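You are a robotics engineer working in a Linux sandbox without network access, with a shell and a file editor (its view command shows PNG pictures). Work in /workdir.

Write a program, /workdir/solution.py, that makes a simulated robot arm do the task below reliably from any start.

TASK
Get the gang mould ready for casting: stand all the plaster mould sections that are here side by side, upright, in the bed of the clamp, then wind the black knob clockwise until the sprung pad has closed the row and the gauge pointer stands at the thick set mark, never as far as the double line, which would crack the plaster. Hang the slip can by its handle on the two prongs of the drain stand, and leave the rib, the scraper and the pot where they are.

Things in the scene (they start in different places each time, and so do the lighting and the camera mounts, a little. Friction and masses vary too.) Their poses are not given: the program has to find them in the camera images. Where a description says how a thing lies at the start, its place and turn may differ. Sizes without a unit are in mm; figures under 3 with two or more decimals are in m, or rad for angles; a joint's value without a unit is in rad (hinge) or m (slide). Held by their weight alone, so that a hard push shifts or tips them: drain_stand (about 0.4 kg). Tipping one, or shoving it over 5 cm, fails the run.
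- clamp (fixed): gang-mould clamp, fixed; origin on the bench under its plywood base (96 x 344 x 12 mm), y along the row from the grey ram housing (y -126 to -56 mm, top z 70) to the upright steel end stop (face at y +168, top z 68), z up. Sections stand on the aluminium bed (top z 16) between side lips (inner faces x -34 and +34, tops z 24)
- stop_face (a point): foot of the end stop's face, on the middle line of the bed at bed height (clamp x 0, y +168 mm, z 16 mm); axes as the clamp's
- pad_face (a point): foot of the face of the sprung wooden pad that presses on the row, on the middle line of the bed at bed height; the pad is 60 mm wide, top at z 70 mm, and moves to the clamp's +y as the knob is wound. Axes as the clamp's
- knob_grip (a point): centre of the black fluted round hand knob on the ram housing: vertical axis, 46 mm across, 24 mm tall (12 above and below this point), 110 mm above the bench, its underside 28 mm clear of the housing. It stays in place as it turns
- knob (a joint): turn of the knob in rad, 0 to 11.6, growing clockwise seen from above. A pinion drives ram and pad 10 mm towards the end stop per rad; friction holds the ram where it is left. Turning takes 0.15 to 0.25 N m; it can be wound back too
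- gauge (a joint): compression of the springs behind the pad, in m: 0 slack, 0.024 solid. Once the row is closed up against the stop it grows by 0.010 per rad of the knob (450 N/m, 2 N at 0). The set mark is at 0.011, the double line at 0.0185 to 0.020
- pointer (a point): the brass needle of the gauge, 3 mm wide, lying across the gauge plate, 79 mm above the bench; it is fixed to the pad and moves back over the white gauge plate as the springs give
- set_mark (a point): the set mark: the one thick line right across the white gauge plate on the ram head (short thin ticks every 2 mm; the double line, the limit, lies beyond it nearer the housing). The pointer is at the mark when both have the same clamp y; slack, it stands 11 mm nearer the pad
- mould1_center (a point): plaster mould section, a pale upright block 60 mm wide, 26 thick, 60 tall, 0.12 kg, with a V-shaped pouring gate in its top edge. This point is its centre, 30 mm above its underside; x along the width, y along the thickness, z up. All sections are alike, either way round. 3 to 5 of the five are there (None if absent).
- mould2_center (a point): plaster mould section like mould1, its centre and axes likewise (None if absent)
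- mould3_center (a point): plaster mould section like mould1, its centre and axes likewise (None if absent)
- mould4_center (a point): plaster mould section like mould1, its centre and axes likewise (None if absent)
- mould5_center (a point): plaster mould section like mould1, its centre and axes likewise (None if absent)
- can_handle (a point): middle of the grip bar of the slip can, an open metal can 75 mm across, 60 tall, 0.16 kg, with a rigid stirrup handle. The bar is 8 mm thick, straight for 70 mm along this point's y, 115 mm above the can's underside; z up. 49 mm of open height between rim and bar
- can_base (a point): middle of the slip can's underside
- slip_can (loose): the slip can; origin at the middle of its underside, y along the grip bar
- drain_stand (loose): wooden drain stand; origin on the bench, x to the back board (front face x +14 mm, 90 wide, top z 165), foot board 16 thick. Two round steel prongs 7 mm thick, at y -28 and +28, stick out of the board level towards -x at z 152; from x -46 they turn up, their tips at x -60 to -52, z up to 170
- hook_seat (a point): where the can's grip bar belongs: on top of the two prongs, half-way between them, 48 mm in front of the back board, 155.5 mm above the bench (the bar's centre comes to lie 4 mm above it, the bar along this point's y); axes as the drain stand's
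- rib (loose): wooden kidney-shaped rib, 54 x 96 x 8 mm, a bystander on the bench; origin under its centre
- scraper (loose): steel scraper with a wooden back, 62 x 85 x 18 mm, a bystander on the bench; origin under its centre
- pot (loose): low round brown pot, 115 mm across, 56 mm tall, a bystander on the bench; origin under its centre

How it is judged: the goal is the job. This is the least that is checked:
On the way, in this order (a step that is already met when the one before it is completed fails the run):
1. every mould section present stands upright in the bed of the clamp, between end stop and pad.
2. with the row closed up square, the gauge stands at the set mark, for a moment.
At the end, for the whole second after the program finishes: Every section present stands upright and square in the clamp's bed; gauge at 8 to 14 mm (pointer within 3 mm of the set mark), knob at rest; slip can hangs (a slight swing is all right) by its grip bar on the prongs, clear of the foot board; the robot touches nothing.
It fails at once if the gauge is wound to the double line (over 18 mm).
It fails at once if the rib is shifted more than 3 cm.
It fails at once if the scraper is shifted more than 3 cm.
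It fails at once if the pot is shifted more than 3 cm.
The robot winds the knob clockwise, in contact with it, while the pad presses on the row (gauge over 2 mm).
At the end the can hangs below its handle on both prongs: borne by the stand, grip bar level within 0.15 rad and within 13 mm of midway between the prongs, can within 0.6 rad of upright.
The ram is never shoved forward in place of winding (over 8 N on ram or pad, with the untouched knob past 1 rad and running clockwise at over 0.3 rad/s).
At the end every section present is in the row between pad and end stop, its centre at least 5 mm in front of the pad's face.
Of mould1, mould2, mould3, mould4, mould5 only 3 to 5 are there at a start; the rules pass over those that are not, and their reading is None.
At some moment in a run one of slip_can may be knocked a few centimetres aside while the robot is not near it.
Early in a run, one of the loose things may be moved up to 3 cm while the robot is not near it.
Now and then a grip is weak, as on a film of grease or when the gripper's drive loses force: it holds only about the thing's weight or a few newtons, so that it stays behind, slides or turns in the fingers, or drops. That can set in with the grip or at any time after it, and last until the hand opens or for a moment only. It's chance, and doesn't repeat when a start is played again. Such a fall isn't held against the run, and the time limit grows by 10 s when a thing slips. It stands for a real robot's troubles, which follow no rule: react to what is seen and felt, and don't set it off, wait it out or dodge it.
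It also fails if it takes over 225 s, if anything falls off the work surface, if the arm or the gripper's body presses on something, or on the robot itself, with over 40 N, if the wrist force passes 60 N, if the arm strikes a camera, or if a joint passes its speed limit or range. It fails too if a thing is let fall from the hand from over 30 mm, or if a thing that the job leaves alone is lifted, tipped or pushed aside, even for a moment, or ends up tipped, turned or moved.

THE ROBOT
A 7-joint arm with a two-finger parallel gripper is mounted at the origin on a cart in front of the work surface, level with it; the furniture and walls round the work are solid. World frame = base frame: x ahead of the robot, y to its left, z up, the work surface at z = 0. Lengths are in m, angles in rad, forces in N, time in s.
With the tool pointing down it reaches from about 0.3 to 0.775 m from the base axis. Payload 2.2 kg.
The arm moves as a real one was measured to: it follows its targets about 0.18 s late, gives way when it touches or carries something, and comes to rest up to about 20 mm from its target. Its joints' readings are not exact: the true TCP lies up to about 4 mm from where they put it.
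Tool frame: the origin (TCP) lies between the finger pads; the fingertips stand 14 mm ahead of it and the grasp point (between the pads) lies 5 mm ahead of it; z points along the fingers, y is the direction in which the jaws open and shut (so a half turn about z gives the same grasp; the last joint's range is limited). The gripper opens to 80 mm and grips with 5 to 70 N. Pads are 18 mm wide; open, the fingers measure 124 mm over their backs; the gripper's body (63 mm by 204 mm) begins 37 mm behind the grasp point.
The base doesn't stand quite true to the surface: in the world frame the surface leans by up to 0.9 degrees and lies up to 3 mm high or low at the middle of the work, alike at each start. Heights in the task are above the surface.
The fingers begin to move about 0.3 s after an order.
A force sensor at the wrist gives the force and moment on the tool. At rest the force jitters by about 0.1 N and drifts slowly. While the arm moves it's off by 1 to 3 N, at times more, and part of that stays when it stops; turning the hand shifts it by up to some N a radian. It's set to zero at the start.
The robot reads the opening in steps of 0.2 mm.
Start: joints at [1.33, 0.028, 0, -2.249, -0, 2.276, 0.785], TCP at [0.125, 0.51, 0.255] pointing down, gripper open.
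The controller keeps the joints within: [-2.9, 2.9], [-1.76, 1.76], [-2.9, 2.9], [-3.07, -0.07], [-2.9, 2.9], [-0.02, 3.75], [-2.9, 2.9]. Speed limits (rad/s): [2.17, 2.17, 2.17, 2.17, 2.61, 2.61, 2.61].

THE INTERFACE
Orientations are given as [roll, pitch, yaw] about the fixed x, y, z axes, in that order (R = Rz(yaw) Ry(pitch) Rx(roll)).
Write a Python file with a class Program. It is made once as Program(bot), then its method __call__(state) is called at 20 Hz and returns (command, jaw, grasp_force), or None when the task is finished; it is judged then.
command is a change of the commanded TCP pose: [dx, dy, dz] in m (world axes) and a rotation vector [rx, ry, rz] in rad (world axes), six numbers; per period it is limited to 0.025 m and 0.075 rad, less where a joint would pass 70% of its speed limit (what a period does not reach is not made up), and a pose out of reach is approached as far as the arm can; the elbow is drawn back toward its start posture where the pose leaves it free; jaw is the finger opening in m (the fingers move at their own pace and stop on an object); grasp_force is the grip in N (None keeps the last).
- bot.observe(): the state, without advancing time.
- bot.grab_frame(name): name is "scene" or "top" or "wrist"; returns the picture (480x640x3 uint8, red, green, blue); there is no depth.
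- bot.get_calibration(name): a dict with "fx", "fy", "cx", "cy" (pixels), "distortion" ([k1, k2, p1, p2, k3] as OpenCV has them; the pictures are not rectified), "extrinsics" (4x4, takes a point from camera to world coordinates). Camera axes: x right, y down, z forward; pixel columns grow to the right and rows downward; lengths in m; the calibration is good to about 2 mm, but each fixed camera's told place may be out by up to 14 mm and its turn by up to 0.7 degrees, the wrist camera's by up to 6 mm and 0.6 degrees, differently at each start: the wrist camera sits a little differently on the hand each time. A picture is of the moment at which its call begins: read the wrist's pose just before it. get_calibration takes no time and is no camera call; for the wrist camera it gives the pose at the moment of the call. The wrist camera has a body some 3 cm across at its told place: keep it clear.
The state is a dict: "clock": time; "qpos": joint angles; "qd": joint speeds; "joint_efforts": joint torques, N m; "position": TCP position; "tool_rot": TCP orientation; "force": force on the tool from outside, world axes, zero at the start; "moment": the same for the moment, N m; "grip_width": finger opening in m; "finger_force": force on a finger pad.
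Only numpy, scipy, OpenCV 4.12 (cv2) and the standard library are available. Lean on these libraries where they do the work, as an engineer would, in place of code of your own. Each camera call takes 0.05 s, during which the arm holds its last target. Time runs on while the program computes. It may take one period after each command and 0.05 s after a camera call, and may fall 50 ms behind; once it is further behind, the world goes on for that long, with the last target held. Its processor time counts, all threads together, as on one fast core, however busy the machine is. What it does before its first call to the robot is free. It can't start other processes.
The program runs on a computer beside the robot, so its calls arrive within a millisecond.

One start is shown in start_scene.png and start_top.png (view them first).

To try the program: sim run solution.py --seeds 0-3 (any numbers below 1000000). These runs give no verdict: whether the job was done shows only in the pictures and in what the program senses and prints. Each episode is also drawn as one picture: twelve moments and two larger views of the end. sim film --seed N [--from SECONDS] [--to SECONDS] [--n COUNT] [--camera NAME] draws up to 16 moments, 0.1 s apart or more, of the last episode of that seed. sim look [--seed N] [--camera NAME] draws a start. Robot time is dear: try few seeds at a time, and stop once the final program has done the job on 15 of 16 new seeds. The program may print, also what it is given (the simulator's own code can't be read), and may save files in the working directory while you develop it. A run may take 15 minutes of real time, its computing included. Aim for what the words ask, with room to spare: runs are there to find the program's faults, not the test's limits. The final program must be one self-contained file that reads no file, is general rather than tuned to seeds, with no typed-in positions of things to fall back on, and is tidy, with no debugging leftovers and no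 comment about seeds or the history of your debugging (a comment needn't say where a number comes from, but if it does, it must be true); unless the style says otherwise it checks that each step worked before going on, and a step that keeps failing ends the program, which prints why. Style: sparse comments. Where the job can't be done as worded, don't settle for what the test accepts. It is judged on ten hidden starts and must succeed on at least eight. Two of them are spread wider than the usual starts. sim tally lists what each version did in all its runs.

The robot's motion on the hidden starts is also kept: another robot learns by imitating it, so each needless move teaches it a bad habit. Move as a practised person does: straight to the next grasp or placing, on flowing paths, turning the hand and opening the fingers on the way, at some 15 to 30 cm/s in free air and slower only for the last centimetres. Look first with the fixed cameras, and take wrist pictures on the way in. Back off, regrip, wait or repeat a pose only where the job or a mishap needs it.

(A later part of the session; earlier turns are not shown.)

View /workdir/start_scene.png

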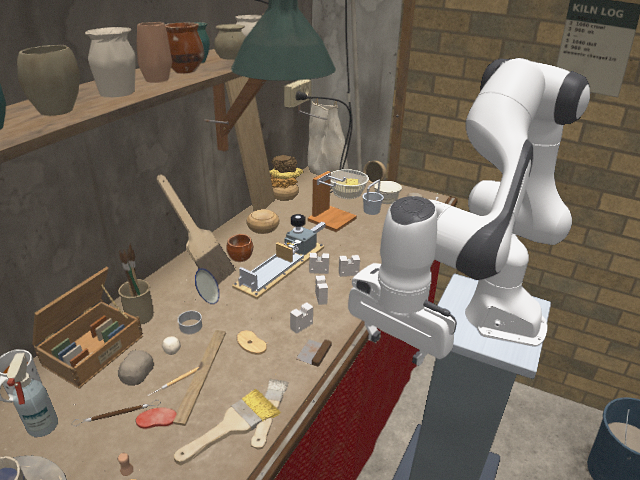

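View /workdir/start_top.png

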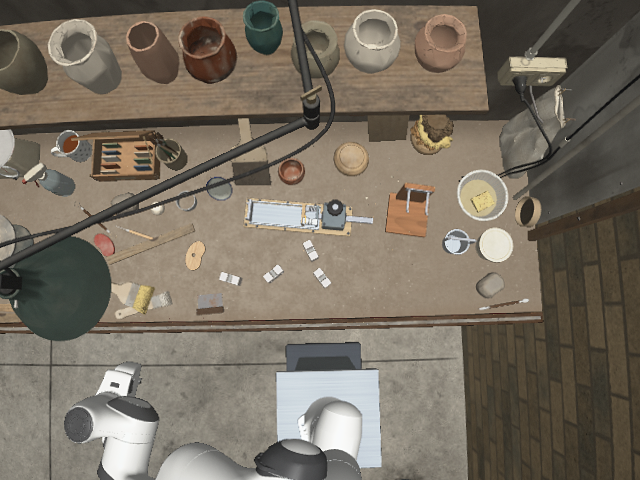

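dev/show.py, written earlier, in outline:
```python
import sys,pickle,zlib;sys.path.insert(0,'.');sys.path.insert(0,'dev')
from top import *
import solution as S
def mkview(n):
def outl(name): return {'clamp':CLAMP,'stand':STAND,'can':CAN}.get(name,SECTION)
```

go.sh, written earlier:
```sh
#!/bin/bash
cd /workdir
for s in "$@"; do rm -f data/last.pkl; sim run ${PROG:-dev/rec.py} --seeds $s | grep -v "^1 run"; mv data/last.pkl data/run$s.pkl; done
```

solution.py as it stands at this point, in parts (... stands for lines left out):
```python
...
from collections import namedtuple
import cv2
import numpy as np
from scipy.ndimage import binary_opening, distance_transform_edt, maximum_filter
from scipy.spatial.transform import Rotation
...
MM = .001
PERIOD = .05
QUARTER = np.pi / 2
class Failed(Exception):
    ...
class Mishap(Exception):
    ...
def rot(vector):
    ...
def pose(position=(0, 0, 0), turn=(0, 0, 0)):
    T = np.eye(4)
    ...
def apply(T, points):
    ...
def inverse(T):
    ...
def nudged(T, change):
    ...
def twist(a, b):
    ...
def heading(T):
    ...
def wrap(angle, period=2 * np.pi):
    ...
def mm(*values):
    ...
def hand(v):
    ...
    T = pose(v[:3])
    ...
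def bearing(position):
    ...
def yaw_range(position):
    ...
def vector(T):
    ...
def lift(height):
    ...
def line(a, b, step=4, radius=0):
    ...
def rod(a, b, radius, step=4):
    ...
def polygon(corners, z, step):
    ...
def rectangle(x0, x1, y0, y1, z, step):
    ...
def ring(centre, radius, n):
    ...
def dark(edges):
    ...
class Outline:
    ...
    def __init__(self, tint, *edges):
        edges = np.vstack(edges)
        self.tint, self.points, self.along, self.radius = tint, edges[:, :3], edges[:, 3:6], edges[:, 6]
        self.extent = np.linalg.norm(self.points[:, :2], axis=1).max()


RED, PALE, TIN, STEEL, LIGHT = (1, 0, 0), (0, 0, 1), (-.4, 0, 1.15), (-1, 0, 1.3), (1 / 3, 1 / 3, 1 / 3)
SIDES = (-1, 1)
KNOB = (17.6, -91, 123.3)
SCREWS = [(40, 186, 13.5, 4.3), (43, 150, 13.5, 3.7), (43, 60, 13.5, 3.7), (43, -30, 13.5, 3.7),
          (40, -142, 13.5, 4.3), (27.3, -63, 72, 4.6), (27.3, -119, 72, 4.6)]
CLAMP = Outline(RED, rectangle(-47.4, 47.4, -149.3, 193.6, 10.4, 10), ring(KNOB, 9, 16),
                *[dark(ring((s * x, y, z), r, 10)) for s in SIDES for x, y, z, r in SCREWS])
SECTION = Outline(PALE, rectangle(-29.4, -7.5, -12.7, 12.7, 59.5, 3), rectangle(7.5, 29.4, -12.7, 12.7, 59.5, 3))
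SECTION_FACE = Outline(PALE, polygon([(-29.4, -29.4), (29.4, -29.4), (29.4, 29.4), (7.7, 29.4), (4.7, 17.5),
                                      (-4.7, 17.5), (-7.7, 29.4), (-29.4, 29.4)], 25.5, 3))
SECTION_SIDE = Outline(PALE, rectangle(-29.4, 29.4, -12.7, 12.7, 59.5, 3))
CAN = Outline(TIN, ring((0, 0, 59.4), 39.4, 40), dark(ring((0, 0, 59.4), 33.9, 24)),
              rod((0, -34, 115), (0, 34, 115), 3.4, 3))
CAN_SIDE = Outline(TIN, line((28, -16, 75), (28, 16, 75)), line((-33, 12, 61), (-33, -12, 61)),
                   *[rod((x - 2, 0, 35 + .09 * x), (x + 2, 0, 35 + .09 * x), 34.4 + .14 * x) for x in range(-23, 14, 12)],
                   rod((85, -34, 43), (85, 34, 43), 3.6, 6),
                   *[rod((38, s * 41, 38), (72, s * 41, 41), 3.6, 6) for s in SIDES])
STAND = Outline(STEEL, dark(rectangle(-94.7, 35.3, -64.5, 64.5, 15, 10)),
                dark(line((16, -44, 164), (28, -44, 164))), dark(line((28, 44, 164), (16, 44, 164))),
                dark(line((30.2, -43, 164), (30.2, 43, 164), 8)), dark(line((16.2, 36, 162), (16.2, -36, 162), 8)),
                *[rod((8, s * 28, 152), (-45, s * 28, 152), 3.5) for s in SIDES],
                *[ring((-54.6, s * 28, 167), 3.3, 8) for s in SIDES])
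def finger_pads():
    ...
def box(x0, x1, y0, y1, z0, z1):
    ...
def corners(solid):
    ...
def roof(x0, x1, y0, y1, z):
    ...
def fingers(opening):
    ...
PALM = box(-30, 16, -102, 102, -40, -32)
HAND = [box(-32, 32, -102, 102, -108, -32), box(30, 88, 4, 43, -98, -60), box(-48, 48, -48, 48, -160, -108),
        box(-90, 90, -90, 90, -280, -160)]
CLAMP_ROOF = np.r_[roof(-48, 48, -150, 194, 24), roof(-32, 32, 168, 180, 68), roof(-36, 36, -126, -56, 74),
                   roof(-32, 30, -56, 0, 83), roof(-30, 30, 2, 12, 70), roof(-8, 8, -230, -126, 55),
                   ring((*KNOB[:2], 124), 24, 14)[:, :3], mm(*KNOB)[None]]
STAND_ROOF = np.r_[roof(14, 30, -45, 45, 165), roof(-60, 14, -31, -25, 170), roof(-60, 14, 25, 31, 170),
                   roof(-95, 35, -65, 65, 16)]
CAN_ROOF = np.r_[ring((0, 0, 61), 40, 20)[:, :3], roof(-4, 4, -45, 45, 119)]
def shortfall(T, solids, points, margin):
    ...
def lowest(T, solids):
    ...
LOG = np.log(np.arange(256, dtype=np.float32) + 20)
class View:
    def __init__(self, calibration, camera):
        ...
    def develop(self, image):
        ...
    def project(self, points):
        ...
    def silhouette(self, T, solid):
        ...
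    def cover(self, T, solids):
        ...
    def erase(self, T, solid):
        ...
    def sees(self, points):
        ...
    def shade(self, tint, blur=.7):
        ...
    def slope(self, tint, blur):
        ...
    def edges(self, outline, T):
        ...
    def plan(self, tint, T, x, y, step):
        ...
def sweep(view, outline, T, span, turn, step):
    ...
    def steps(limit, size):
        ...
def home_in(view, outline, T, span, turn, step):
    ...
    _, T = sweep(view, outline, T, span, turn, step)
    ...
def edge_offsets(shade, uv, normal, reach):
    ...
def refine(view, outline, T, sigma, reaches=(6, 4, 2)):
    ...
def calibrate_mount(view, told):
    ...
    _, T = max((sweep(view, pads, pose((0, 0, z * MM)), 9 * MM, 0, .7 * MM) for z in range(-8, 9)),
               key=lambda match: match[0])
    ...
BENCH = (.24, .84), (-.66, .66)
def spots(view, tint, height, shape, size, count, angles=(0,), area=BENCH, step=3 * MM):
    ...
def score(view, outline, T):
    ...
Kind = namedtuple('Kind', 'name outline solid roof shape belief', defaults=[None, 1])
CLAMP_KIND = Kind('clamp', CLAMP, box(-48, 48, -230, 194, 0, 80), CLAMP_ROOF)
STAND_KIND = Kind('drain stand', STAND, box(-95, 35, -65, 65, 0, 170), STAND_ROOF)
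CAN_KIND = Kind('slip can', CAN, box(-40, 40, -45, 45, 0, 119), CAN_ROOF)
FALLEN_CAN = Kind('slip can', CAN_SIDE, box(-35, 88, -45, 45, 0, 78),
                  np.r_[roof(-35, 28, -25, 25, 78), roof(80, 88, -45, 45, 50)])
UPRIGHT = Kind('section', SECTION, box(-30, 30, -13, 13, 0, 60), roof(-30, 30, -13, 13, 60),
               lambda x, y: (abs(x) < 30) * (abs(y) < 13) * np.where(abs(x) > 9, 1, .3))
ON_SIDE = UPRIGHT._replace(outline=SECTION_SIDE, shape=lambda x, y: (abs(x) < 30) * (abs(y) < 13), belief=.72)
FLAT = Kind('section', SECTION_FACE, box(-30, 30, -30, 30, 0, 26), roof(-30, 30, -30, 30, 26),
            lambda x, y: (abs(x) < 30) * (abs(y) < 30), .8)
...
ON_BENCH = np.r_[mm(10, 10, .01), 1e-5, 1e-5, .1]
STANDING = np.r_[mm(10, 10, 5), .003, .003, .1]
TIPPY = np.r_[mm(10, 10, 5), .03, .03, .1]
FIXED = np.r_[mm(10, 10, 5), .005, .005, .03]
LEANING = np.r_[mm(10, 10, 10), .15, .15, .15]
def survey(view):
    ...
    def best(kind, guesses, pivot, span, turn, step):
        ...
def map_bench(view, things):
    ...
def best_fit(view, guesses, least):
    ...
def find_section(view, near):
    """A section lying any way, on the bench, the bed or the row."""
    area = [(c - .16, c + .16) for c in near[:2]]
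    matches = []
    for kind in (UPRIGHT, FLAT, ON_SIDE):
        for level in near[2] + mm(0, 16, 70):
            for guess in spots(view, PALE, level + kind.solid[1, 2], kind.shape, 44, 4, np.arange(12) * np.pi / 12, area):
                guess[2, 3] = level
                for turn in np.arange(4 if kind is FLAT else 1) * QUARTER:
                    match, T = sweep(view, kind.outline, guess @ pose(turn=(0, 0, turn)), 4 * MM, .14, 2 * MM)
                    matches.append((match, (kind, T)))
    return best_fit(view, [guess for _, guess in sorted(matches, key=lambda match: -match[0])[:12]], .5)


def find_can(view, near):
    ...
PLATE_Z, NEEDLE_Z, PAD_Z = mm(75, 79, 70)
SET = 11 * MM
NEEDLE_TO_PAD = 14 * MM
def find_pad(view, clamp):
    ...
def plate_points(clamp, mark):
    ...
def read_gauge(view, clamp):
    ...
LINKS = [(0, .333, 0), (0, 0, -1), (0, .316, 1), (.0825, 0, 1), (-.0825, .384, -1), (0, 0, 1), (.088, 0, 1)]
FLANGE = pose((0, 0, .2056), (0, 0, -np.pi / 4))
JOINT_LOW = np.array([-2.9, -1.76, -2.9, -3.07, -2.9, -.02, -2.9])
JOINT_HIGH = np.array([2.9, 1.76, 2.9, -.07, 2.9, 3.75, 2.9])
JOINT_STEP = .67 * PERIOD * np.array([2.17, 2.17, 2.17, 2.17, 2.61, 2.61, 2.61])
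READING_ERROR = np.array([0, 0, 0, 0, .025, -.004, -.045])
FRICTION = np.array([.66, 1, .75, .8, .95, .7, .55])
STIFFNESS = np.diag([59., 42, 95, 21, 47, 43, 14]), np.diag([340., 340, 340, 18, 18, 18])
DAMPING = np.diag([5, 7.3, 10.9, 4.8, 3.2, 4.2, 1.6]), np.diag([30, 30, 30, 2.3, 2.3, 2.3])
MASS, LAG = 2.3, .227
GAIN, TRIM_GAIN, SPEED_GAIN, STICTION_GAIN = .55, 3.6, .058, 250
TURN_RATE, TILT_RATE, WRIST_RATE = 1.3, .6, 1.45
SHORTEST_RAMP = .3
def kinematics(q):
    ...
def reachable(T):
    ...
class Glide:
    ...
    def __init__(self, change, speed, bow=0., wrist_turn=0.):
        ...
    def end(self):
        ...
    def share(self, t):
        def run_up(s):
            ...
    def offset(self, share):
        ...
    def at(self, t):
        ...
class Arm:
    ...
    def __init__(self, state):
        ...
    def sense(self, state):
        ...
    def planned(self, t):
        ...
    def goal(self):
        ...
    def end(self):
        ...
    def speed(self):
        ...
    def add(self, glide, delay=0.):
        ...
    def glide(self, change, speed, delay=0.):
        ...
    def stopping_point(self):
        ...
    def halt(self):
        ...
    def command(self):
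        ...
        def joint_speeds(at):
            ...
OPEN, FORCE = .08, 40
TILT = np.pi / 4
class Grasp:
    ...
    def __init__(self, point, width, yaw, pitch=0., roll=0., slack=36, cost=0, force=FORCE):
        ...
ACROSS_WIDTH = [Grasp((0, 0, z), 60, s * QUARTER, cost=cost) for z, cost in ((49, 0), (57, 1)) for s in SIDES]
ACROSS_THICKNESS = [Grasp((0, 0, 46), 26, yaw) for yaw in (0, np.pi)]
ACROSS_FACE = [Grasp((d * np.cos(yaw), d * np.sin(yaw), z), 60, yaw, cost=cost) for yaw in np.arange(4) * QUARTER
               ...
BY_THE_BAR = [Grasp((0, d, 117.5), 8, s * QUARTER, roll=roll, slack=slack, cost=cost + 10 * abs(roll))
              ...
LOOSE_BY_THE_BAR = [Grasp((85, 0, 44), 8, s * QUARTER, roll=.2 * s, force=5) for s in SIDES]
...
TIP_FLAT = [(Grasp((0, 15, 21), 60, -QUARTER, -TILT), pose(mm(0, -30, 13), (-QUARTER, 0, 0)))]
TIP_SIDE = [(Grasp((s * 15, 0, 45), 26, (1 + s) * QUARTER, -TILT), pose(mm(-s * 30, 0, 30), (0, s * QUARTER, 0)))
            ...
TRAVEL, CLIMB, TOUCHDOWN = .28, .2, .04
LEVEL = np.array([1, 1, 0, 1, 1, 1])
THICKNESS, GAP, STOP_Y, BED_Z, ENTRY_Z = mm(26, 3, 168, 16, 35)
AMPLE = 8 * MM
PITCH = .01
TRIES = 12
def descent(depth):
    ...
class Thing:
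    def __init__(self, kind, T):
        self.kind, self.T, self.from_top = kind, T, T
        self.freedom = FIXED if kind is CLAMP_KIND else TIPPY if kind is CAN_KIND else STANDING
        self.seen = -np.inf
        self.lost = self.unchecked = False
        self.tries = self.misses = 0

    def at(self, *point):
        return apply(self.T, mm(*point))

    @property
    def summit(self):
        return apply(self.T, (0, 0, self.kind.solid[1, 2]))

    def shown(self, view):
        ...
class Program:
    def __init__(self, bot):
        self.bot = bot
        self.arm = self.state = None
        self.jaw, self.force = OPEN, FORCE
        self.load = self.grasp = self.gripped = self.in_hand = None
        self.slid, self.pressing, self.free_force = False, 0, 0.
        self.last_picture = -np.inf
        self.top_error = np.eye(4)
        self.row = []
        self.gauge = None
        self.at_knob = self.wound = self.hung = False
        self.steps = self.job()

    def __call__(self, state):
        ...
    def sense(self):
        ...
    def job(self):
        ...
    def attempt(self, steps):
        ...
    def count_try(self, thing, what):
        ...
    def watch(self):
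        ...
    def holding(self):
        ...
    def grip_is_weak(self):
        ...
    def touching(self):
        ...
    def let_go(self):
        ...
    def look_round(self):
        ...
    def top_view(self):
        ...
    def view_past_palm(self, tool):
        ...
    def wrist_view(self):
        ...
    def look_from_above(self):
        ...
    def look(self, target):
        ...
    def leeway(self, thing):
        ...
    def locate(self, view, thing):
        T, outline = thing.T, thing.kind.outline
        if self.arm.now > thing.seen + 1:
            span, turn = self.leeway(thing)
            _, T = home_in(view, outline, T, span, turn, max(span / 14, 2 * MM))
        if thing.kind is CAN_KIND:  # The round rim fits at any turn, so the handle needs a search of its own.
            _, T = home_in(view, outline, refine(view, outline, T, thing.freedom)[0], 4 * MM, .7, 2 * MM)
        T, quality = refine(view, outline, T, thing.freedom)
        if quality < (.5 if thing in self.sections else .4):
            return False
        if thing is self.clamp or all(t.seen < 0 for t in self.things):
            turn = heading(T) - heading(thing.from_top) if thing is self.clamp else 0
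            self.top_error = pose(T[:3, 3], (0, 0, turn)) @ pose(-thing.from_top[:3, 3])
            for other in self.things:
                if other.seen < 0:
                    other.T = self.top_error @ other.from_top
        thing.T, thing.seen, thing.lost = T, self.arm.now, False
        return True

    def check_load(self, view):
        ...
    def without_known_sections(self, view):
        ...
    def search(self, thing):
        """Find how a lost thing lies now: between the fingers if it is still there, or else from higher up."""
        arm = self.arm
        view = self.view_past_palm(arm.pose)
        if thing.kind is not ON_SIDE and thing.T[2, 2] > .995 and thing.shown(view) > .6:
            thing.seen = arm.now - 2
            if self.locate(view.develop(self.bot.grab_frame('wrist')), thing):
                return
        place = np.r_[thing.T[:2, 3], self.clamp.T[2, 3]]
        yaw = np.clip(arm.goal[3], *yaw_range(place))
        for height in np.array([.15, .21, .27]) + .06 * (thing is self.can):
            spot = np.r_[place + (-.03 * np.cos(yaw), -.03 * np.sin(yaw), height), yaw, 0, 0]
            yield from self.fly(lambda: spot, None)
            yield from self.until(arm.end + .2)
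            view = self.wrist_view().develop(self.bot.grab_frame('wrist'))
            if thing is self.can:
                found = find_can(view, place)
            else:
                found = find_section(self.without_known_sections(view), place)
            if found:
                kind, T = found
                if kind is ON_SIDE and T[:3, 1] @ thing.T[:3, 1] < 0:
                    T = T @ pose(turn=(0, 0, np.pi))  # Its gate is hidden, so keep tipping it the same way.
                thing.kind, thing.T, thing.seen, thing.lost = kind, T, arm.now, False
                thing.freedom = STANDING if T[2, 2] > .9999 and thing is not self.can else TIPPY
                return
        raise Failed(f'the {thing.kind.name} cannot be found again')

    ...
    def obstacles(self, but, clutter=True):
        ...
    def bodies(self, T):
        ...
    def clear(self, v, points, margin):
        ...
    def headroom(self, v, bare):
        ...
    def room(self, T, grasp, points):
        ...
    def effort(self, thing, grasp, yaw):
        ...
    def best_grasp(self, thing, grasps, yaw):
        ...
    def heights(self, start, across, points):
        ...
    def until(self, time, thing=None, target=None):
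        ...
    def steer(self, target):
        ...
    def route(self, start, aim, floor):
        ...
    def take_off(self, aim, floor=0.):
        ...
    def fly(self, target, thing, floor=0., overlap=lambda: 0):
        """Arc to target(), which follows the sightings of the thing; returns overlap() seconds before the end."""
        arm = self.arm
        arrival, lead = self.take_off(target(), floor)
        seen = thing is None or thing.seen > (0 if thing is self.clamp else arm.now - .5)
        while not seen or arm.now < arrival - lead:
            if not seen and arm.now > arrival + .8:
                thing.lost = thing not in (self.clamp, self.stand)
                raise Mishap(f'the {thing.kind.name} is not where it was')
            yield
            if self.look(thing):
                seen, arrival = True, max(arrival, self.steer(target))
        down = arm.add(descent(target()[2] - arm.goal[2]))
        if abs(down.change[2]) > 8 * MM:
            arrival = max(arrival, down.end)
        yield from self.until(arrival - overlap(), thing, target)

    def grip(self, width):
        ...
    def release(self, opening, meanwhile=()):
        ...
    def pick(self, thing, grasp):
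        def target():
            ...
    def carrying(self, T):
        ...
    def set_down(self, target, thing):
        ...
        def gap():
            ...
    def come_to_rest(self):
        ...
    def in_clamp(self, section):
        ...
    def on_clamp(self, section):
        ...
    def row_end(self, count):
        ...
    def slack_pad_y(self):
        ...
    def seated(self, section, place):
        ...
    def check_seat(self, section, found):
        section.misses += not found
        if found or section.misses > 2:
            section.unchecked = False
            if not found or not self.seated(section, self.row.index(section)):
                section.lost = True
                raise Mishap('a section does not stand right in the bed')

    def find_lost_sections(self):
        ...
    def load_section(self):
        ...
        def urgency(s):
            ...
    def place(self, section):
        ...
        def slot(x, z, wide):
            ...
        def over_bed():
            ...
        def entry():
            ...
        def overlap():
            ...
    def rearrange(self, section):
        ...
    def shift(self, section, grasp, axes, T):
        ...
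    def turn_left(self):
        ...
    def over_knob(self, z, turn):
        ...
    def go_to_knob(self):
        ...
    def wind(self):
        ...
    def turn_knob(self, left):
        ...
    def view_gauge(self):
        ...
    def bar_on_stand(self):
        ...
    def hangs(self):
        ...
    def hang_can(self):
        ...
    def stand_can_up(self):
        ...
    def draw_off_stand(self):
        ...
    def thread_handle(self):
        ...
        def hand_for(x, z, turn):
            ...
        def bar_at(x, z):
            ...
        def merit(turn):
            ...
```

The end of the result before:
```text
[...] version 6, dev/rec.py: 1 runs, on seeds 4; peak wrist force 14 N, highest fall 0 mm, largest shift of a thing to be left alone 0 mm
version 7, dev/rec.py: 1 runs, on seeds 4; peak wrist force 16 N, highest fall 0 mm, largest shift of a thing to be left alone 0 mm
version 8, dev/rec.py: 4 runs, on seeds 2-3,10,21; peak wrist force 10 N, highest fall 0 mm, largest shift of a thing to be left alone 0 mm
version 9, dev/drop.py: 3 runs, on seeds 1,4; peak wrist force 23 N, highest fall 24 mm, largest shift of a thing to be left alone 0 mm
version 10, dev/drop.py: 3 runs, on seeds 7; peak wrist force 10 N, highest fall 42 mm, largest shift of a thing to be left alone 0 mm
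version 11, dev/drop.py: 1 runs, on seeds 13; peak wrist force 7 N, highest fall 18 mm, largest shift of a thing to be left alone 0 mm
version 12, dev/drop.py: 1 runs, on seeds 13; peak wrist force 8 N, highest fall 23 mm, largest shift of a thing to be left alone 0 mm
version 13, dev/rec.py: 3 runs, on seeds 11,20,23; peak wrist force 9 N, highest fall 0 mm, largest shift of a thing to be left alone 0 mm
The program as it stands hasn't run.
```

```bash
cd /workdir && ls data/run*; cat > dev/cq.py <<'E'
import sys;sys.path.insert(0,'dev')
from show import *
for r in sys.argv[2:]:
    log,notes=pickle.load(open(f'data/run{r}.pkl','rb'))
    print('run',r)
    for n in notes:
        if n['tag']=='locate' and n['a'][0].startswith(sys.argv[1]) :
            v=mkview(n);T=n['a'][1];ol=n['ol']
            ol=S.Outline(ol.tint,np.c_[ol.points,ol.along,ol.radius])
            sh=v.sees(apply(T,ol.points)).mean()
            print(f"{n['t']:.2f}",n['a'][0],np.round(T[:3,3]*1000),round(heading(T),2),'q',round(float(n['a'][2]),2),'score',round(float(S.score(v,ol,T)),2),'shown',round(sh,2),'s/sh',round(float(S.score(v,ol,T))/max(sh,.01),2),'tcp',np.round(n['pose'][:3,3]*1000))
E
python3 dev/cq.py can 11 20 23 21 10 3
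```

```text
data/run1.pkl
data/run10.pkl
data/run11.pkl
data/run13.pkl
data/run2.pkl
data/run20.pkl
data/run21.pkl
data/run23.pkl
data/run3.pkl
data/run4.pkl
data/run7.pkl
run 11
52.75 can [ 307. -224.    1.] -0.02 q 0.36 score 0.4 shown 1.0 s/sh 0.4 tcp [ 400. -215.  204.]
52.75 can [ 307. -221.    4.] -0.01 q 0.42 score 0.47 shown 1.0 s/sh 0.47 tcp [ 400. -215.  204.]
53.70 can [ 309. -221.    4.] -0.01 q 0.11 score 0.07 shown 0.75 s/sh 0.09 tcp [ 315. -254.  168.]
53.70 can [ 315. -222.    4.] 0.55 q 0.13 score 0.11 shown 0.76 s/sh 0.15 tcp [ 315. -254.  168.]
54.05 can [ 318. -292.   -3.] -1.0 q 0.79 score 0.72 shown 1.0 s/sh 0.72 tcp [ 308. -229.  153.]
54.05 can [ 319. -292.   -3.] -1.0 q 0.75 score 0.72 shown 1.0 s/sh 0.72 tcp [ 308. -229.  153.]
55.65 can [ 322. -324.   -2.] -1.09 q 0.64 score 0.45 shown 0.82 s/sh 0.55 tcp [ 318. -296.  121.]
55.65 can [ 321. -324.   -2.] -1.09 q 0.66 score 0.46 shown 0.82 s/sh 0.56 tcp [ 318. -296.  121.]
56.05 can [ 324. -324.   -2.] -1.1 q 0.11 score 0.04 shown 0.85 s/sh 0.04 tcp [ 321. -295.  137.]
56.05 can [ 330. -336.   -1.] -0.9 q 0.49 score 0.4 shown 0.85 s/sh 0.47 tcp [ 321. -295.  137.]
56.55 can [ 329. -334.   -3.] -1.16 q 0.8 score 0.81 shown 1.0 s/sh 0.81 tcp [ 321. -325.  142.]
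56.55 can [ 329. -334.   -3.] -1.17 q 0.83 score 0.8 shown 1.0 s/sh 0.8 tcp [ 321. -325.  142.]
63.00 can [ 557. -313.   48.] -0.24 q 0.78 score 0.71 shown 0.98 s/sh 0.73 tcp [ 558. -312.  187.]
63.00 can [ 557. -313.   48.] -0.24 q 0.77 score 0.71 shown 0.98 s/sh 0.73 tcp [ 558. -312.  187.]
run 20
46.48 can [ 379. -268.   -3.] -0.59 q 0.82 score 0.55 shown 0.85 s/sh 0.64 tcp [ 471. -195.  211.]
46.48 can [ 379. -268.   -3.] -0.6 q 0.81 score 0.55 shown 0.85 s/sh 0.64 tcp [ 471. -195.  211.]
46.83 can [ 379. -269.   -3.] -0.61 q 0.79 score 0.62 shown 1.0 s/sh 0.62 tcp [ 410. -241.  186.]
46.83 can [ 379. -269.   -3.] -0.61 q 0.79 score 0.62 shown 1.0 s/sh 0.62 tcp [ 410. -241.  186.]
47.13 can [ 379. -269.   -2.] -0.61 q 0.87 score 0.66 shown 1.0 s/sh 0.66 tcp [ 378. -266.  166.]
47.13 can [ 379. -269.   -2.] -0.61 q 0.87 score 0.66 shown 1.0 s/sh 0.66 tcp [ 378. -266.  166.]
47.43 can [ 379. -269.   -2.] -0.61 q 0.86 score 0.67 shown 1.0 s/sh 0.67 tcp [ 378. -266.  137.]
47.43 can [ 379. -269.   -2.] -0.61 q 0.87 score 0.67 shown 1.0 s/sh 0.67 tcp [ 378. -266.  137.]
54.18 can [ 511. -369.   45.] -0.14 q 0.77 score 0.5 shown 0.98 s/sh 0.51 tcp [ 509. -369.  186.]
54.18 can [ 511. -369.   45.] -0.14 q 0.79 score 0.5 shown 0.98 s/sh 0.51 tcp [ 509. -369.  186.]
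run 23
42.02 can [ 305. -300.   -4.] -1.48 q 0.64 score 0.46 shown 0.87 s/sh 0.53 tcp [ 383. -236.  194.]
42.02 can [ 306. -300.   -4.] -1.13 q 0.76 score 0.5 shown 0.82 s/sh 0.61 tcp [ 383. -236.  194.]
42.42 can [ 306. -300.   -2.] -1.14 q 0.84 score 0.72 shown 1.0 s/sh 0.72 tcp [ 318. -284.  175.]
42.42 can [ 306. -300.   -2.] -1.14 q 0.84 score 0.71 shown 1.0 s/sh 0.71 tcp [ 318. -284.  175.]
42.77 can [ 307. -300.   -2.] -1.13 q 0.78 score 0.72 shown 1.0 s/sh 0.72 tcp [ 303. -298.  154.]
42.77 can [ 307. -300.   -2.] -1.13 q 0.81 score 0.71 shown 1.0 s/sh 0.71 tcp [ 303. -298.  154.]
50.44 can [ 602. -337.   47.] 0.02 q 0.83 score 0.7 shown 0.98 s/sh 0.71 tcp [ 602. -338.  186.]
50.44 can [ 602. -337.   47.] 0.02 q 0.83 score 0.7 shown 0.98 s/sh 0.71 tcp [ 602. -338.  186.]
run 21
38.42 can [ 485. -416.   -0.] -1.22 q 0.69 score 0.44 shown 0.87 s/sh 0.5 tcp [ 554. -225.  230.]
39.02 can [ 486. -415.    0.] -1.21 q 0.74 score 0.53 shown 0.96 s/sh 0.56 tcp [ 506. -361.  189.]
39.33 can [ 486. -414.    0.] -1.21 q 0.75 score 0.57 shown 1.0 s/sh 0.57 tcp [ 489. -408.  166.]
39.67 can [ 486. -415.   -0.] -1.21 q 0.66 score 0.52 shown 0.98 s/sh 0.53 tcp [ 486. -416.  141.]
45.42 can [ 630. -238.   45.] 0.01 q 0.69 score 0.51 shown 0.97 s/sh 0.52 tcp [ 629. -236.  190.]
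run 10
44.83 can [ 494. -192.   -4.] -1.6 q 0.59 score 0.48 shown 1.0 s/sh 0.48 tcp [596. -74. 270.]
45.52 can [ 495. -192.   -2.] -1.52 q 0.72 score 0.48 shown 1.0 s/sh 0.48 tcp [ 527. -162.  212.]
45.98 can [ 494. -192.   -2.] -1.52 q 0.72 score 0.49 shown 0.94 s/sh 0.52 tcp [ 502. -184.  177.]
46.27 can [ 494. -192.   -2.] -1.52 q 0.75 score 0.54 shown 1.0 s/sh 0.54 tcp [ 495. -192.  153.]
51.77 can [ 609. -287.   45.] -0.42 q 0.61 score 0.48 shown 0.98 s/sh 0.5 tcp [ 610. -286.  188.]
run 3
47.91 can [ 316. -347.   -3.] -0.25 q 0.63 score 0.37 shown 0.75 s/sh 0.5 tcp [ 394. -256.  189.]
48.26 can [ 316. -347.   -3.] -0.28 q 0.63 score 0.61 shown 1.0 s/sh 0.61 tcp [ 340. -313.  178.]
48.61 can [ 316. -347.   -3.] -0.28 q 0.62 score 0.55 shown 1.0 s/sh 0.55 tcp [ 313. -345.  157.]
54.36 can [ 487. -364.   45.] 0.06 q 0.62 score 0.47 shown 0.98 s/sh 0.48 tcp [ 486. -364.  185.]
```

```bash
cd /workdir && cat > dev/qs.py <<'E'
import sys;sys.path.insert(0,'dev')
from show import *
for r in sys.argv[1:]:
    log,notes=pickle.load(open(f'data/run{r}.pkl','rb'))
    d={}
    for n in notes:
        if n['tag'] in('locate','held'):
            k=n['tag'][0]+'-'+(n['a'][0] if n['a'][0] in('can','clamp','stand') else 'sec')
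            d.setdefault(k,[]).append((round(float(n['a'][2]),2),round(n['t'],1)))
    print('run',r)
    for k,v in sorted(d.items()): print('  ',k,len(v),'median',np.median([a for a,_ in v]).round(2),sorted(v)[:6])
E
python3 dev/qs.py 11 20 23 21 10 3 2
```

```text
run 11
   h-can 10 median 0.72 [(0.64, 57.5), (0.69, 60.2), (0.7, 58.5), (0.7, 60.5), (0.71, 61.4), (0.72, 60.8)]
   h-sec 35 median 0.85 [(0.68, 25.8), (0.77, 13.6), (0.79, 8.4), (0.79, 14.0), (0.8, 21.4), (0.8, 38.8)]
   l-can 14 median 0.65 [(0.11, 53.7), (0.11, 56.0), (0.13, 53.7), (0.36, 52.8), (0.42, 52.8), (0.49, 56.0)]
   l-clamp 33 median 0.57 [(0.33, 40.9), (0.4, 27.5), (0.42, 40.6), (0.43, 27.8), (0.44, 7.8), (0.44, 43.5)]
   l-sec 42 median 0.8 [(0.35, 50.8), (0.5, 27.8), (0.5, 32.1), (0.54, 29.9), (0.55, 10.7), (0.55, 20.8)]
   l-stand 8 median 0.57 [(0.54, 59.0), (0.55, 60.8), (0.55, 61.1), (0.57, 59.9), (0.58, 59.6), (0.58, 60.5)]
run 20
   h-can 11 median 0.72 [(0.67, 52.2), (0.68, 51.9), (0.68, 52.5), (0.69, 51.6), (0.71, 51.3), (0.72, 50.7)]
   h-sec 20 median 0.71 [(0.57, 4.2), (0.58, 11.7), (0.6, 6.1), (0.63, 12.6), (0.64, 5.8), (0.66, 12.0)]
   l-can 10 median 0.82 [(0.77, 54.2), (0.79, 46.8), (0.79, 46.8), (0.79, 54.2), (0.81, 46.5), (0.82, 46.5)]
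   l-clamp 22 median 0.58 [(0.35, 25.8), (0.37, 5.5), (0.48, 26.1), (0.49, 25.5), (0.52, 5.1), (0.53, 25.2)]
   l-sec 20 median 0.74 [(0.27, 28.2), (0.42, 20.4), (0.58, 25.5), (0.7, 14.2), (0.72, 9.1), (0.72, 15.9)]
   l-stand 8 median 0.5 [(0.46, 51.9), (0.46, 52.5), (0.5, 50.1), (0.5, 52.2), (0.51, 50.7), (0.54, 51.6)]
run 23
   h-can 13 median 0.72 [(0.62, 43.9), (0.67, 45.1), (0.69, 47.6), (0.7, 48.2), (0.7, 48.8), (0.71, 48.5)]
   h-sec 34 median 0.72 [(0.62, 6.7), (0.63, 6.1), (0.64, 16.1), (0.64, 18.6), (0.65, 4.0), (0.65, 5.5)]
   l-can 8 median 0.82 [(0.64, 42.0), (0.76, 42.0), (0.78, 42.8), (0.81, 42.8), (0.83, 50.4), (0.83, 50.4)]
   l-clamp 29 median 0.56 [(0.4, 18.3), (0.4, 32.0), (0.43, 5.5), (0.44, 31.4), (0.45, 25.2), (0.47, 31.1)]
   l-sec 34 median 0.86 [(0.32, 40.7), (0.54, 32.0), (0.62, 11.6), (0.63, 13.5), (0.65, 25.8), (0.68, 8.4)]
   l-stand 11 median 0.56 [(0.47, 47.0), (0.5, 48.2), (0.51, 45.9), (0.54, 45.6), (0.55, 46.2), (0.56, 46.5)]
run 21
   h-can 10 median 0.52 [(0.47, 41.7), (0.49, 40.6), (0.5, 43.9), (0.5, 44.2), (0.52, 43.6), (0.53, 42.4)]
   h-sec 19 median 0.74 [(0.59, 18.1), (0.61, 10.2), (0.62, 16.2), (0.62, 17.0), (0.62, 17.7), (0.64, 4.5)]
   l-can 5 median 0.69 [(0.66, 39.7), (0.69, 38.4), (0.69, 45.4), (0.74, 39.0), (0.75, 39.3)]
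   l-clamp 16 median 0.66 [(0.51, 18.7), (0.54, 4.8), (0.54, 5.2), (0.54, 18.1), (0.56, 18.4), (0.63, 5.5)]
   l-sec 16 median 0.68 [(0.55, 20.7), (0.57, 7.8), (0.6, 9.4), (0.6, 13.5), (0.62, 2.9), (0.62, 18.4)]
   l-stand 9 median 0.56 [(0.39, 44.2), (0.47, 43.6), (0.48, 43.9), (0.54, 38.4), (0.56, 43.3), (0.69, 43.0)]
run 10
   h-can 9 median 0.53 [(0.49, 50.2), (0.5, 50.5), (0.52, 48.2), (0.53, 49.3), (0.53, 49.9), (0.54, 47.4)]
   h-sec 18 median 0.79 [(0.74, 12.8), (0.74, 23.6), (0.76, 5.6), (0.76, 5.9), (0.76, 6.2), (0.76, 13.4)]
   l-can 5 median 0.72 [(0.59, 44.8), (0.61, 51.8), (0.72, 45.5), (0.72, 46.0), (0.75, 46.3)]
   l-clamp 21 median 0.65 [(0.49, 25.3), (0.51, 24.7), (0.53, 22.0), (0.57, 25.0), (0.59, 12.8), (0.59, 28.3)]
   l-sec 23 median 0.8 [(0.63, 27.5), (0.65, 27.5), (0.67, 3.6), (0.7, 13.1), (0.73, 10.0), (0.73, 22.0)]
   l-stand 8 median 0.68 [(0.44, 50.5), (0.45, 50.2), (0.49, 49.9), (0.63, 49.6), (0.73, 48.7), (0.73, 49.3)]
run 3
   h-can 10 median 0.54 [(0.46, 49.8), (0.51, 50.9), (0.52, 53.1), (0.53, 52.5), (0.53, 52.8), (0.54, 52.2)]
   h-sec 32 median 0.76 [(0.3, 8.5), (0.35, 9.4), (0.41, 9.1), (0.56, 9.7), (0.74, 16.3), (0.74, 20.2)]
   l-can 4 median 0.62 [(0.62, 48.6), (0.62, 54.4), (0.63, 47.9), (0.63, 48.3)]
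   l-clamp 26 median 0.59 [(0.43, 36.4), (0.45, 28.9), (0.48, 36.1), (0.49, 29.2), (0.5, 28.6), (0.53, 15.4)]
   l-sec 36 median 0.76 [(0.5, 29.2), (0.53, 37.0), (0.58, 19.4), (0.58, 31.0), (0.62, 12.0), (0.64, 31.0)]
   l-stand 8 median 0.5 [(0.35, 52.5), (0.37, 52.8), (0.39, 53.1), (0.49, 52.2), (0.52, 50.9), (0.54, 51.3)]
run 2
   h-can 9 median 0.57 [(0.54, 49.2), (0.55, 47.1), (0.55, 48.3), (0.56, 47.4), (0.57, 47.7), (0.57, 48.0)]
   h-sec 38 median 0.79 [(0.55, 30.9), (0.6, 10.7), (0.6, 24.7), (0.62, 24.1), (0.63, 3.9), (0.63, 6.6)]
   l-can 5 median 0.68 [(0.65, 44.2), (0.65, 51.1), (0.68, 44.6), (0.75, 45.0), (0.75, 45.3)]
   l-clamp 34 median 0.62 [(0.28, 26.4), (0.36, 26.1), (0.44, 25.9), (0.51, 25.4), (0.52, 31.7), (0.54, 26.8)]
   l-sec 35 median 0.73 [(0.32, 42.5), (0.57, 21.4), (0.57, 28.4), (0.62, 15.2), (0.62, 26.4), (0.63, 19.6)]
   l-stand 8 median 0.56 [(0.5, 48.6), (0.52, 47.4), (0.52, 48.9), (0.55, 49.2), (0.58, 47.1), (0.59, 48.3)]
```

```bash
cd /workdir && cp solution.py dev/v3.py && python3 - <<'E'
exec(open('dev/ed.py').read())
rep("""        if quality < (.5 if thing in self.sections else .4):
            return False
""","""        if quality < (.4 if thing in (self.clamp, self.stand) else .5):
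            thing.misses += 1
            return False
""")
rep("""        thing.T, thing.seen, thing.lost = T, self.arm.now, False
        return True
""","""        thing.sighted(T, self.arm.now)
        return True
""")
rep("""                thing.kind, thing.T, thing.seen, thing.lost = kind, T, arm.now, False
""","""                thing.kind = kind
                thing.sighted(T, arm.now)
""")
rep("""    def at(self, *point):
""","""    def sighted(self, T, time):
        self.T, self.seen, self.lost, self.misses = T, time, False, 0

    def at(self, *point):
""")
rep("""        section.misses += not found
""","")
rep("""        yield from self.until(arrival - overlap(), thing, target)
""","""        early, picking = overlap(), thing in self.sections + [self.can]
        while arm.now < arrival - early - 1e-6:
            found = thing and self.look(thing)
            if picking and (thing.misses > 1 or np.linalg.norm((target() - arm.goal)[:2]) > .01):
                raise Mishap(f'the {thing.kind.name} has moved')
            if found:
                arrival = max(arrival, self.steer(target))
            yield
""")
rep("""        self.top_error = np.eye(4)
        self.row = []
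        self.gauge = None
""","""        self.wrist = self.top = self.mount = None
        self.top_error = np.eye(4)
        self.clamp = self.stand = self.can = self.clutter = self.free = None
        self.things, self.sections, self.row = [], [], []
        self.mark = self.gauge = None
""")
rep("""                   *[rod((x - 2, 0, 35 + .09 * x), (x + 2, 0, 35 + .09 * x), 34.4 + .14 * x) for x in range(-23, 14, 12)],
""","""                   *[rod((x - 2, 0, 35 + .09 * x), (x + 2, 0, 35 + .09 * x), 34.4 + .14 * x)
                     for x in range(-23, 14, 12)],
""")
rep("""    area = [(c - .16, c + .16) for c in near[:2]]
    matches = []
""","""    area, angles = [(c - .16, c + .16) for c in near[:2]], np.arange(12) * np.pi / 12
    matches = []
""")
rep("""kind.shape, 44, 4, np.arange(12) * np.pi / 12, area):""","""kind.shape, 44, 4, angles, area):""")
save()
E
awk 'length>120{print FILENAME": "FNR}' solution.py; grep -n -i "seed\|debug" solution.py; python3 -m pyflakes solution.py 2>&1 | head; dev/go.sh 11 5
```

```text
seed 11: ran (59.91 s, 0.56 s of it while the program computed)
  peaks (forces smoothed over 0.04 s; joint_speed as a share of its limit): {'wrist_N': 5.89, 'joint_speed': 0.59}
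  printed:
    Done: 5 sections clamped, gauge at 11.8 mm, can hung
seed 11 drawn, picture: /workdir/pics/film_47_11.png
seed 5: ran (50.7 s, 0.5 s of it while the program computed)
  peaks (forces smoothed over 0.04 s; joint_speed as a share of its limit): {'wrist_N': 4.19, 'joint_speed': 0.59}
  printed:
    Done: 5 sections clamped, gauge at 11.0 mm, can hung
seed 5 drawn, picture: /workdir/pics/film_48_5.png
```

View /workdir/pics/film_48_5.png

```bash
cd /workdir && python3 dev/show.py 5 phases | head -80; python3 dev/show.py 5 notes 0 999 gauge | tail -8;  python3 dev/show.py 11 notes 0 999 gauge | tail -6
```

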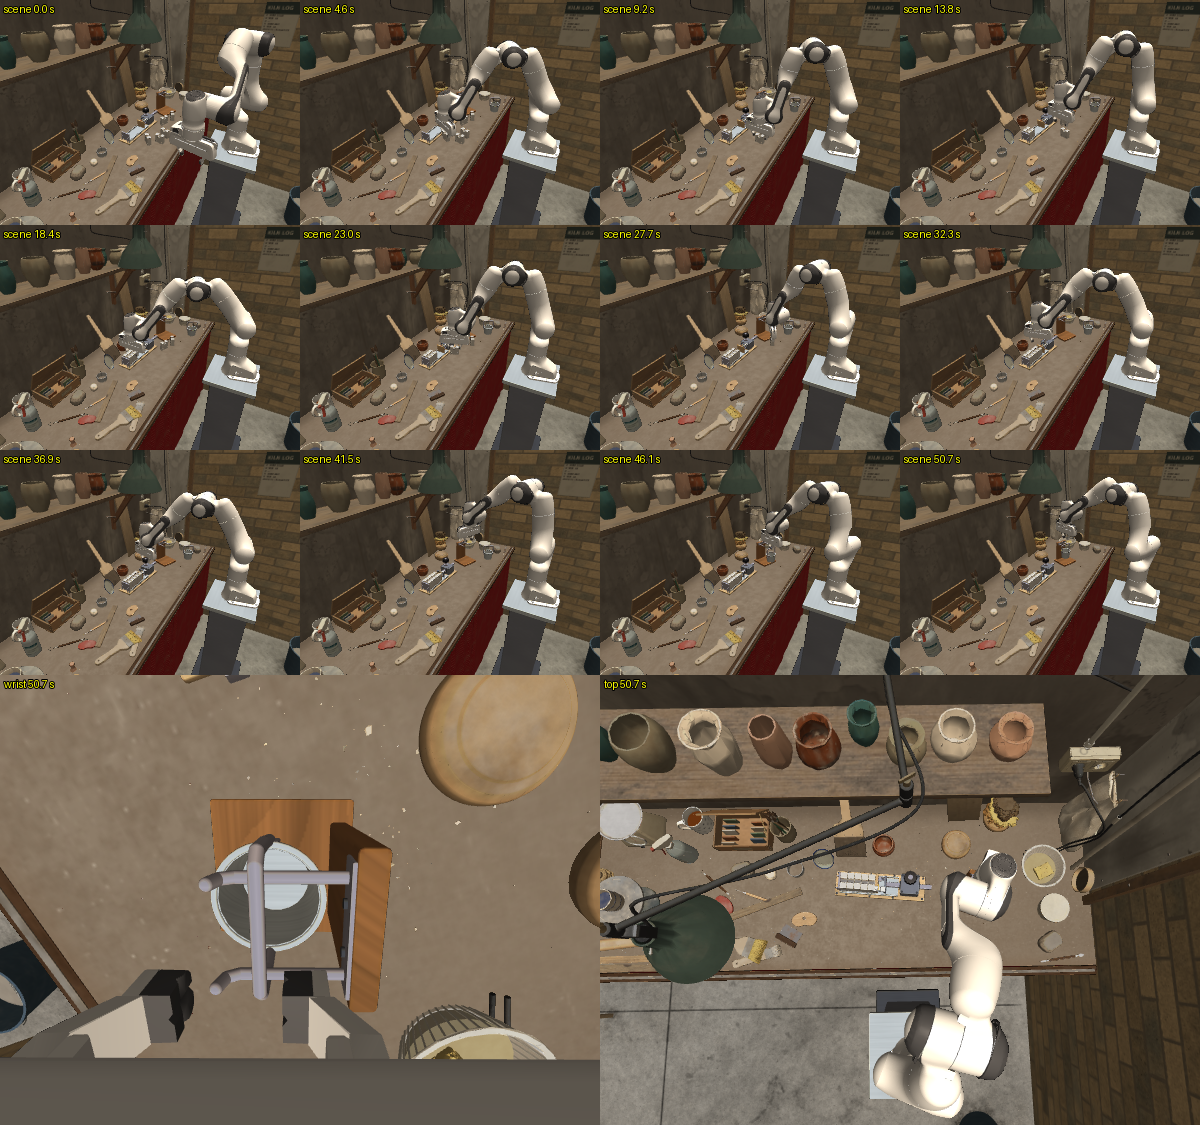

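```text
0.37  [-0. -0. -0.]
0.42 load_section/pick/fly [-0. -0. -0.]
3.27 load_section/pick/grip/until [0.3 0.1 0.3]
3.62 load_section/pick/grip [0.3 0.4 1.1]
3.87 load_section/place/fly [-0.3 -0.7  0.9]
4.52 load_section/place/until [ 0.9 -1.8  3. ]
5.37 load_section/place/set_down [-0.6 -0.2  0.1]
6.37 load_section/place/release [ 1.  -0.6 -0.6]
6.47 load_section/place/release/look_from_above [ 1.  -1.   0.1]
6.52 load_section/place/release [ 1.  -0.9  0.3]
6.72 load_section/pick/fly [ 0.6 -1.1 -0. ]
8.97 load_section/pick/grip/until [-0.9  0.5  0.6]
9.32 load_section/pick/grip [-0.   1.   1.7]
9.57 load_section/place/fly [-0.3  0.1  1.4]
10.07 load_section/place/until [-2.4 -0.9  1.9]
10.92 load_section/place/set_down [-1.  -2.1  1.5]
12.07 load_section/place/release [ 1.2 -0.9 -0.1]
12.17 load_section/place/release/look_from_above [ 0.8 -0.6  0. ]
12.22 load_section/place/release [ 0.7 -0.5  0.1]
12.42 load_section/pick/fly [ 0.6 -0.9 -0.2]
14.77 load_section/pick/grip/until [-1.  -0.4  0.3]
15.12 load_section/pick/grip [0.2 0.7 1.9]
15.37 load_section/place/fly [-0.3 -0.3  1.6]
16.07 load_section/place/until [-1.2 -1.2  0.5]
16.87 load_section/place/set_down [ 1.2 -2.4  0.5]
18.02 load_section/place/release [ 1.  -0.4 -0.1]
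18.37 load_section/pick/fly [ 0.2 -0.2  0.1]
20.97 load_section/pick/grip/until [ 0.3 -0.6  0. ]
21.32 load_section/pick/grip [ 0.1 -0.1  1.2]
21.57 load_section/place/fly [-0.5  0.1  1. ]
22.92 load_section/place/until [0.5 0.5 1.5]
23.67 load_section/place/set_down [-2.7 -0.6 -0.3]
24.67 load_section/place/release [ 0.8 -0.5 -1.2]
24.77 load_section/place/release/look_from_above [ 0.7 -0.5 -0.5]
24.82 load_section/place/release [ 0.4 -0.7 -1.1]
25.02 load_section/pick/fly [ 0.5 -1.5 -1.2]
27.62 load_section/pick/grip/until [0.6 0.  1.1]
27.97 load_section/pick/grip [-0.  -0.   1.7]
28.22 load_section/place/fly [-0.6 -0.   1.7]
29.52 load_section/place/until [ 3.4 -0.2 -1.4]
30.32 load_section/place/set_down [-3.  -1.6  1.7]
31.27 load_section/place/release [ 0.5 -0.3 -1.1]
31.62 load_section/go_to_knob/fly [ 0.1 -0.3  0.1]
34.12 wind/turn_knob/grip/until [-0.4  0.2  1.3]
34.47 wind/turn_knob/grip [-0.8  0.9 -0.2]
34.87 wind/turn_knob [-0.7 -0.5  0.3]
38.87 wind/turn_knob/release [ 0.2 -0.7  0.1]
39.22 wind/view_gauge [ 0.1 -0.9  0.3]
40.17 hang_can/pick/fly [ 2.1 -0.7 -1.8]
43.22 hang_can/pick/grip/until [-0.8  0.2 -0.3]
43.57 hang_can/pick/grip [-0.4 -0.2  1.3]
44.07 hang_can/thread_handle/fly [-0.6 -0.4  1.5]
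45.57 hang_can/thread_handle/until [2.3 2.2 0.3]
46.17 hang_can/thread_handle [ 1.2 -0.9 -2.1]
47.07 hang_can/thread_handle/set_down [ 0.3 -0.   0.4]
48.32 hang_can/release [ 0.1  0.2 -0.3]
48.67 hang_can/until [-0.5  0.4 -2.6]
49.17 hang_can [-1.5 -0.1  3.2]
49.22  [-1.5 -0.1  3.2]
23.22 gauge None
23.52 gauge None
30.22 gauge None
32.62 gauge [-22.8  -0.7]
33.27 gauge [-22.5  -0.2]
33.62 gauge [-22.5  -0.3]
33.92 gauge [-22.5  -0.2]
40.12 gauge [23.8 11. ]
40.52 gauge [-21.8  -0.4]
41.17 gauge None
41.47 gauge [-21.2  -0.2]
41.87 gauge [-21.5  -0.3]
47.87 gauge None
48.17 gauge [24.8 11.8]
```

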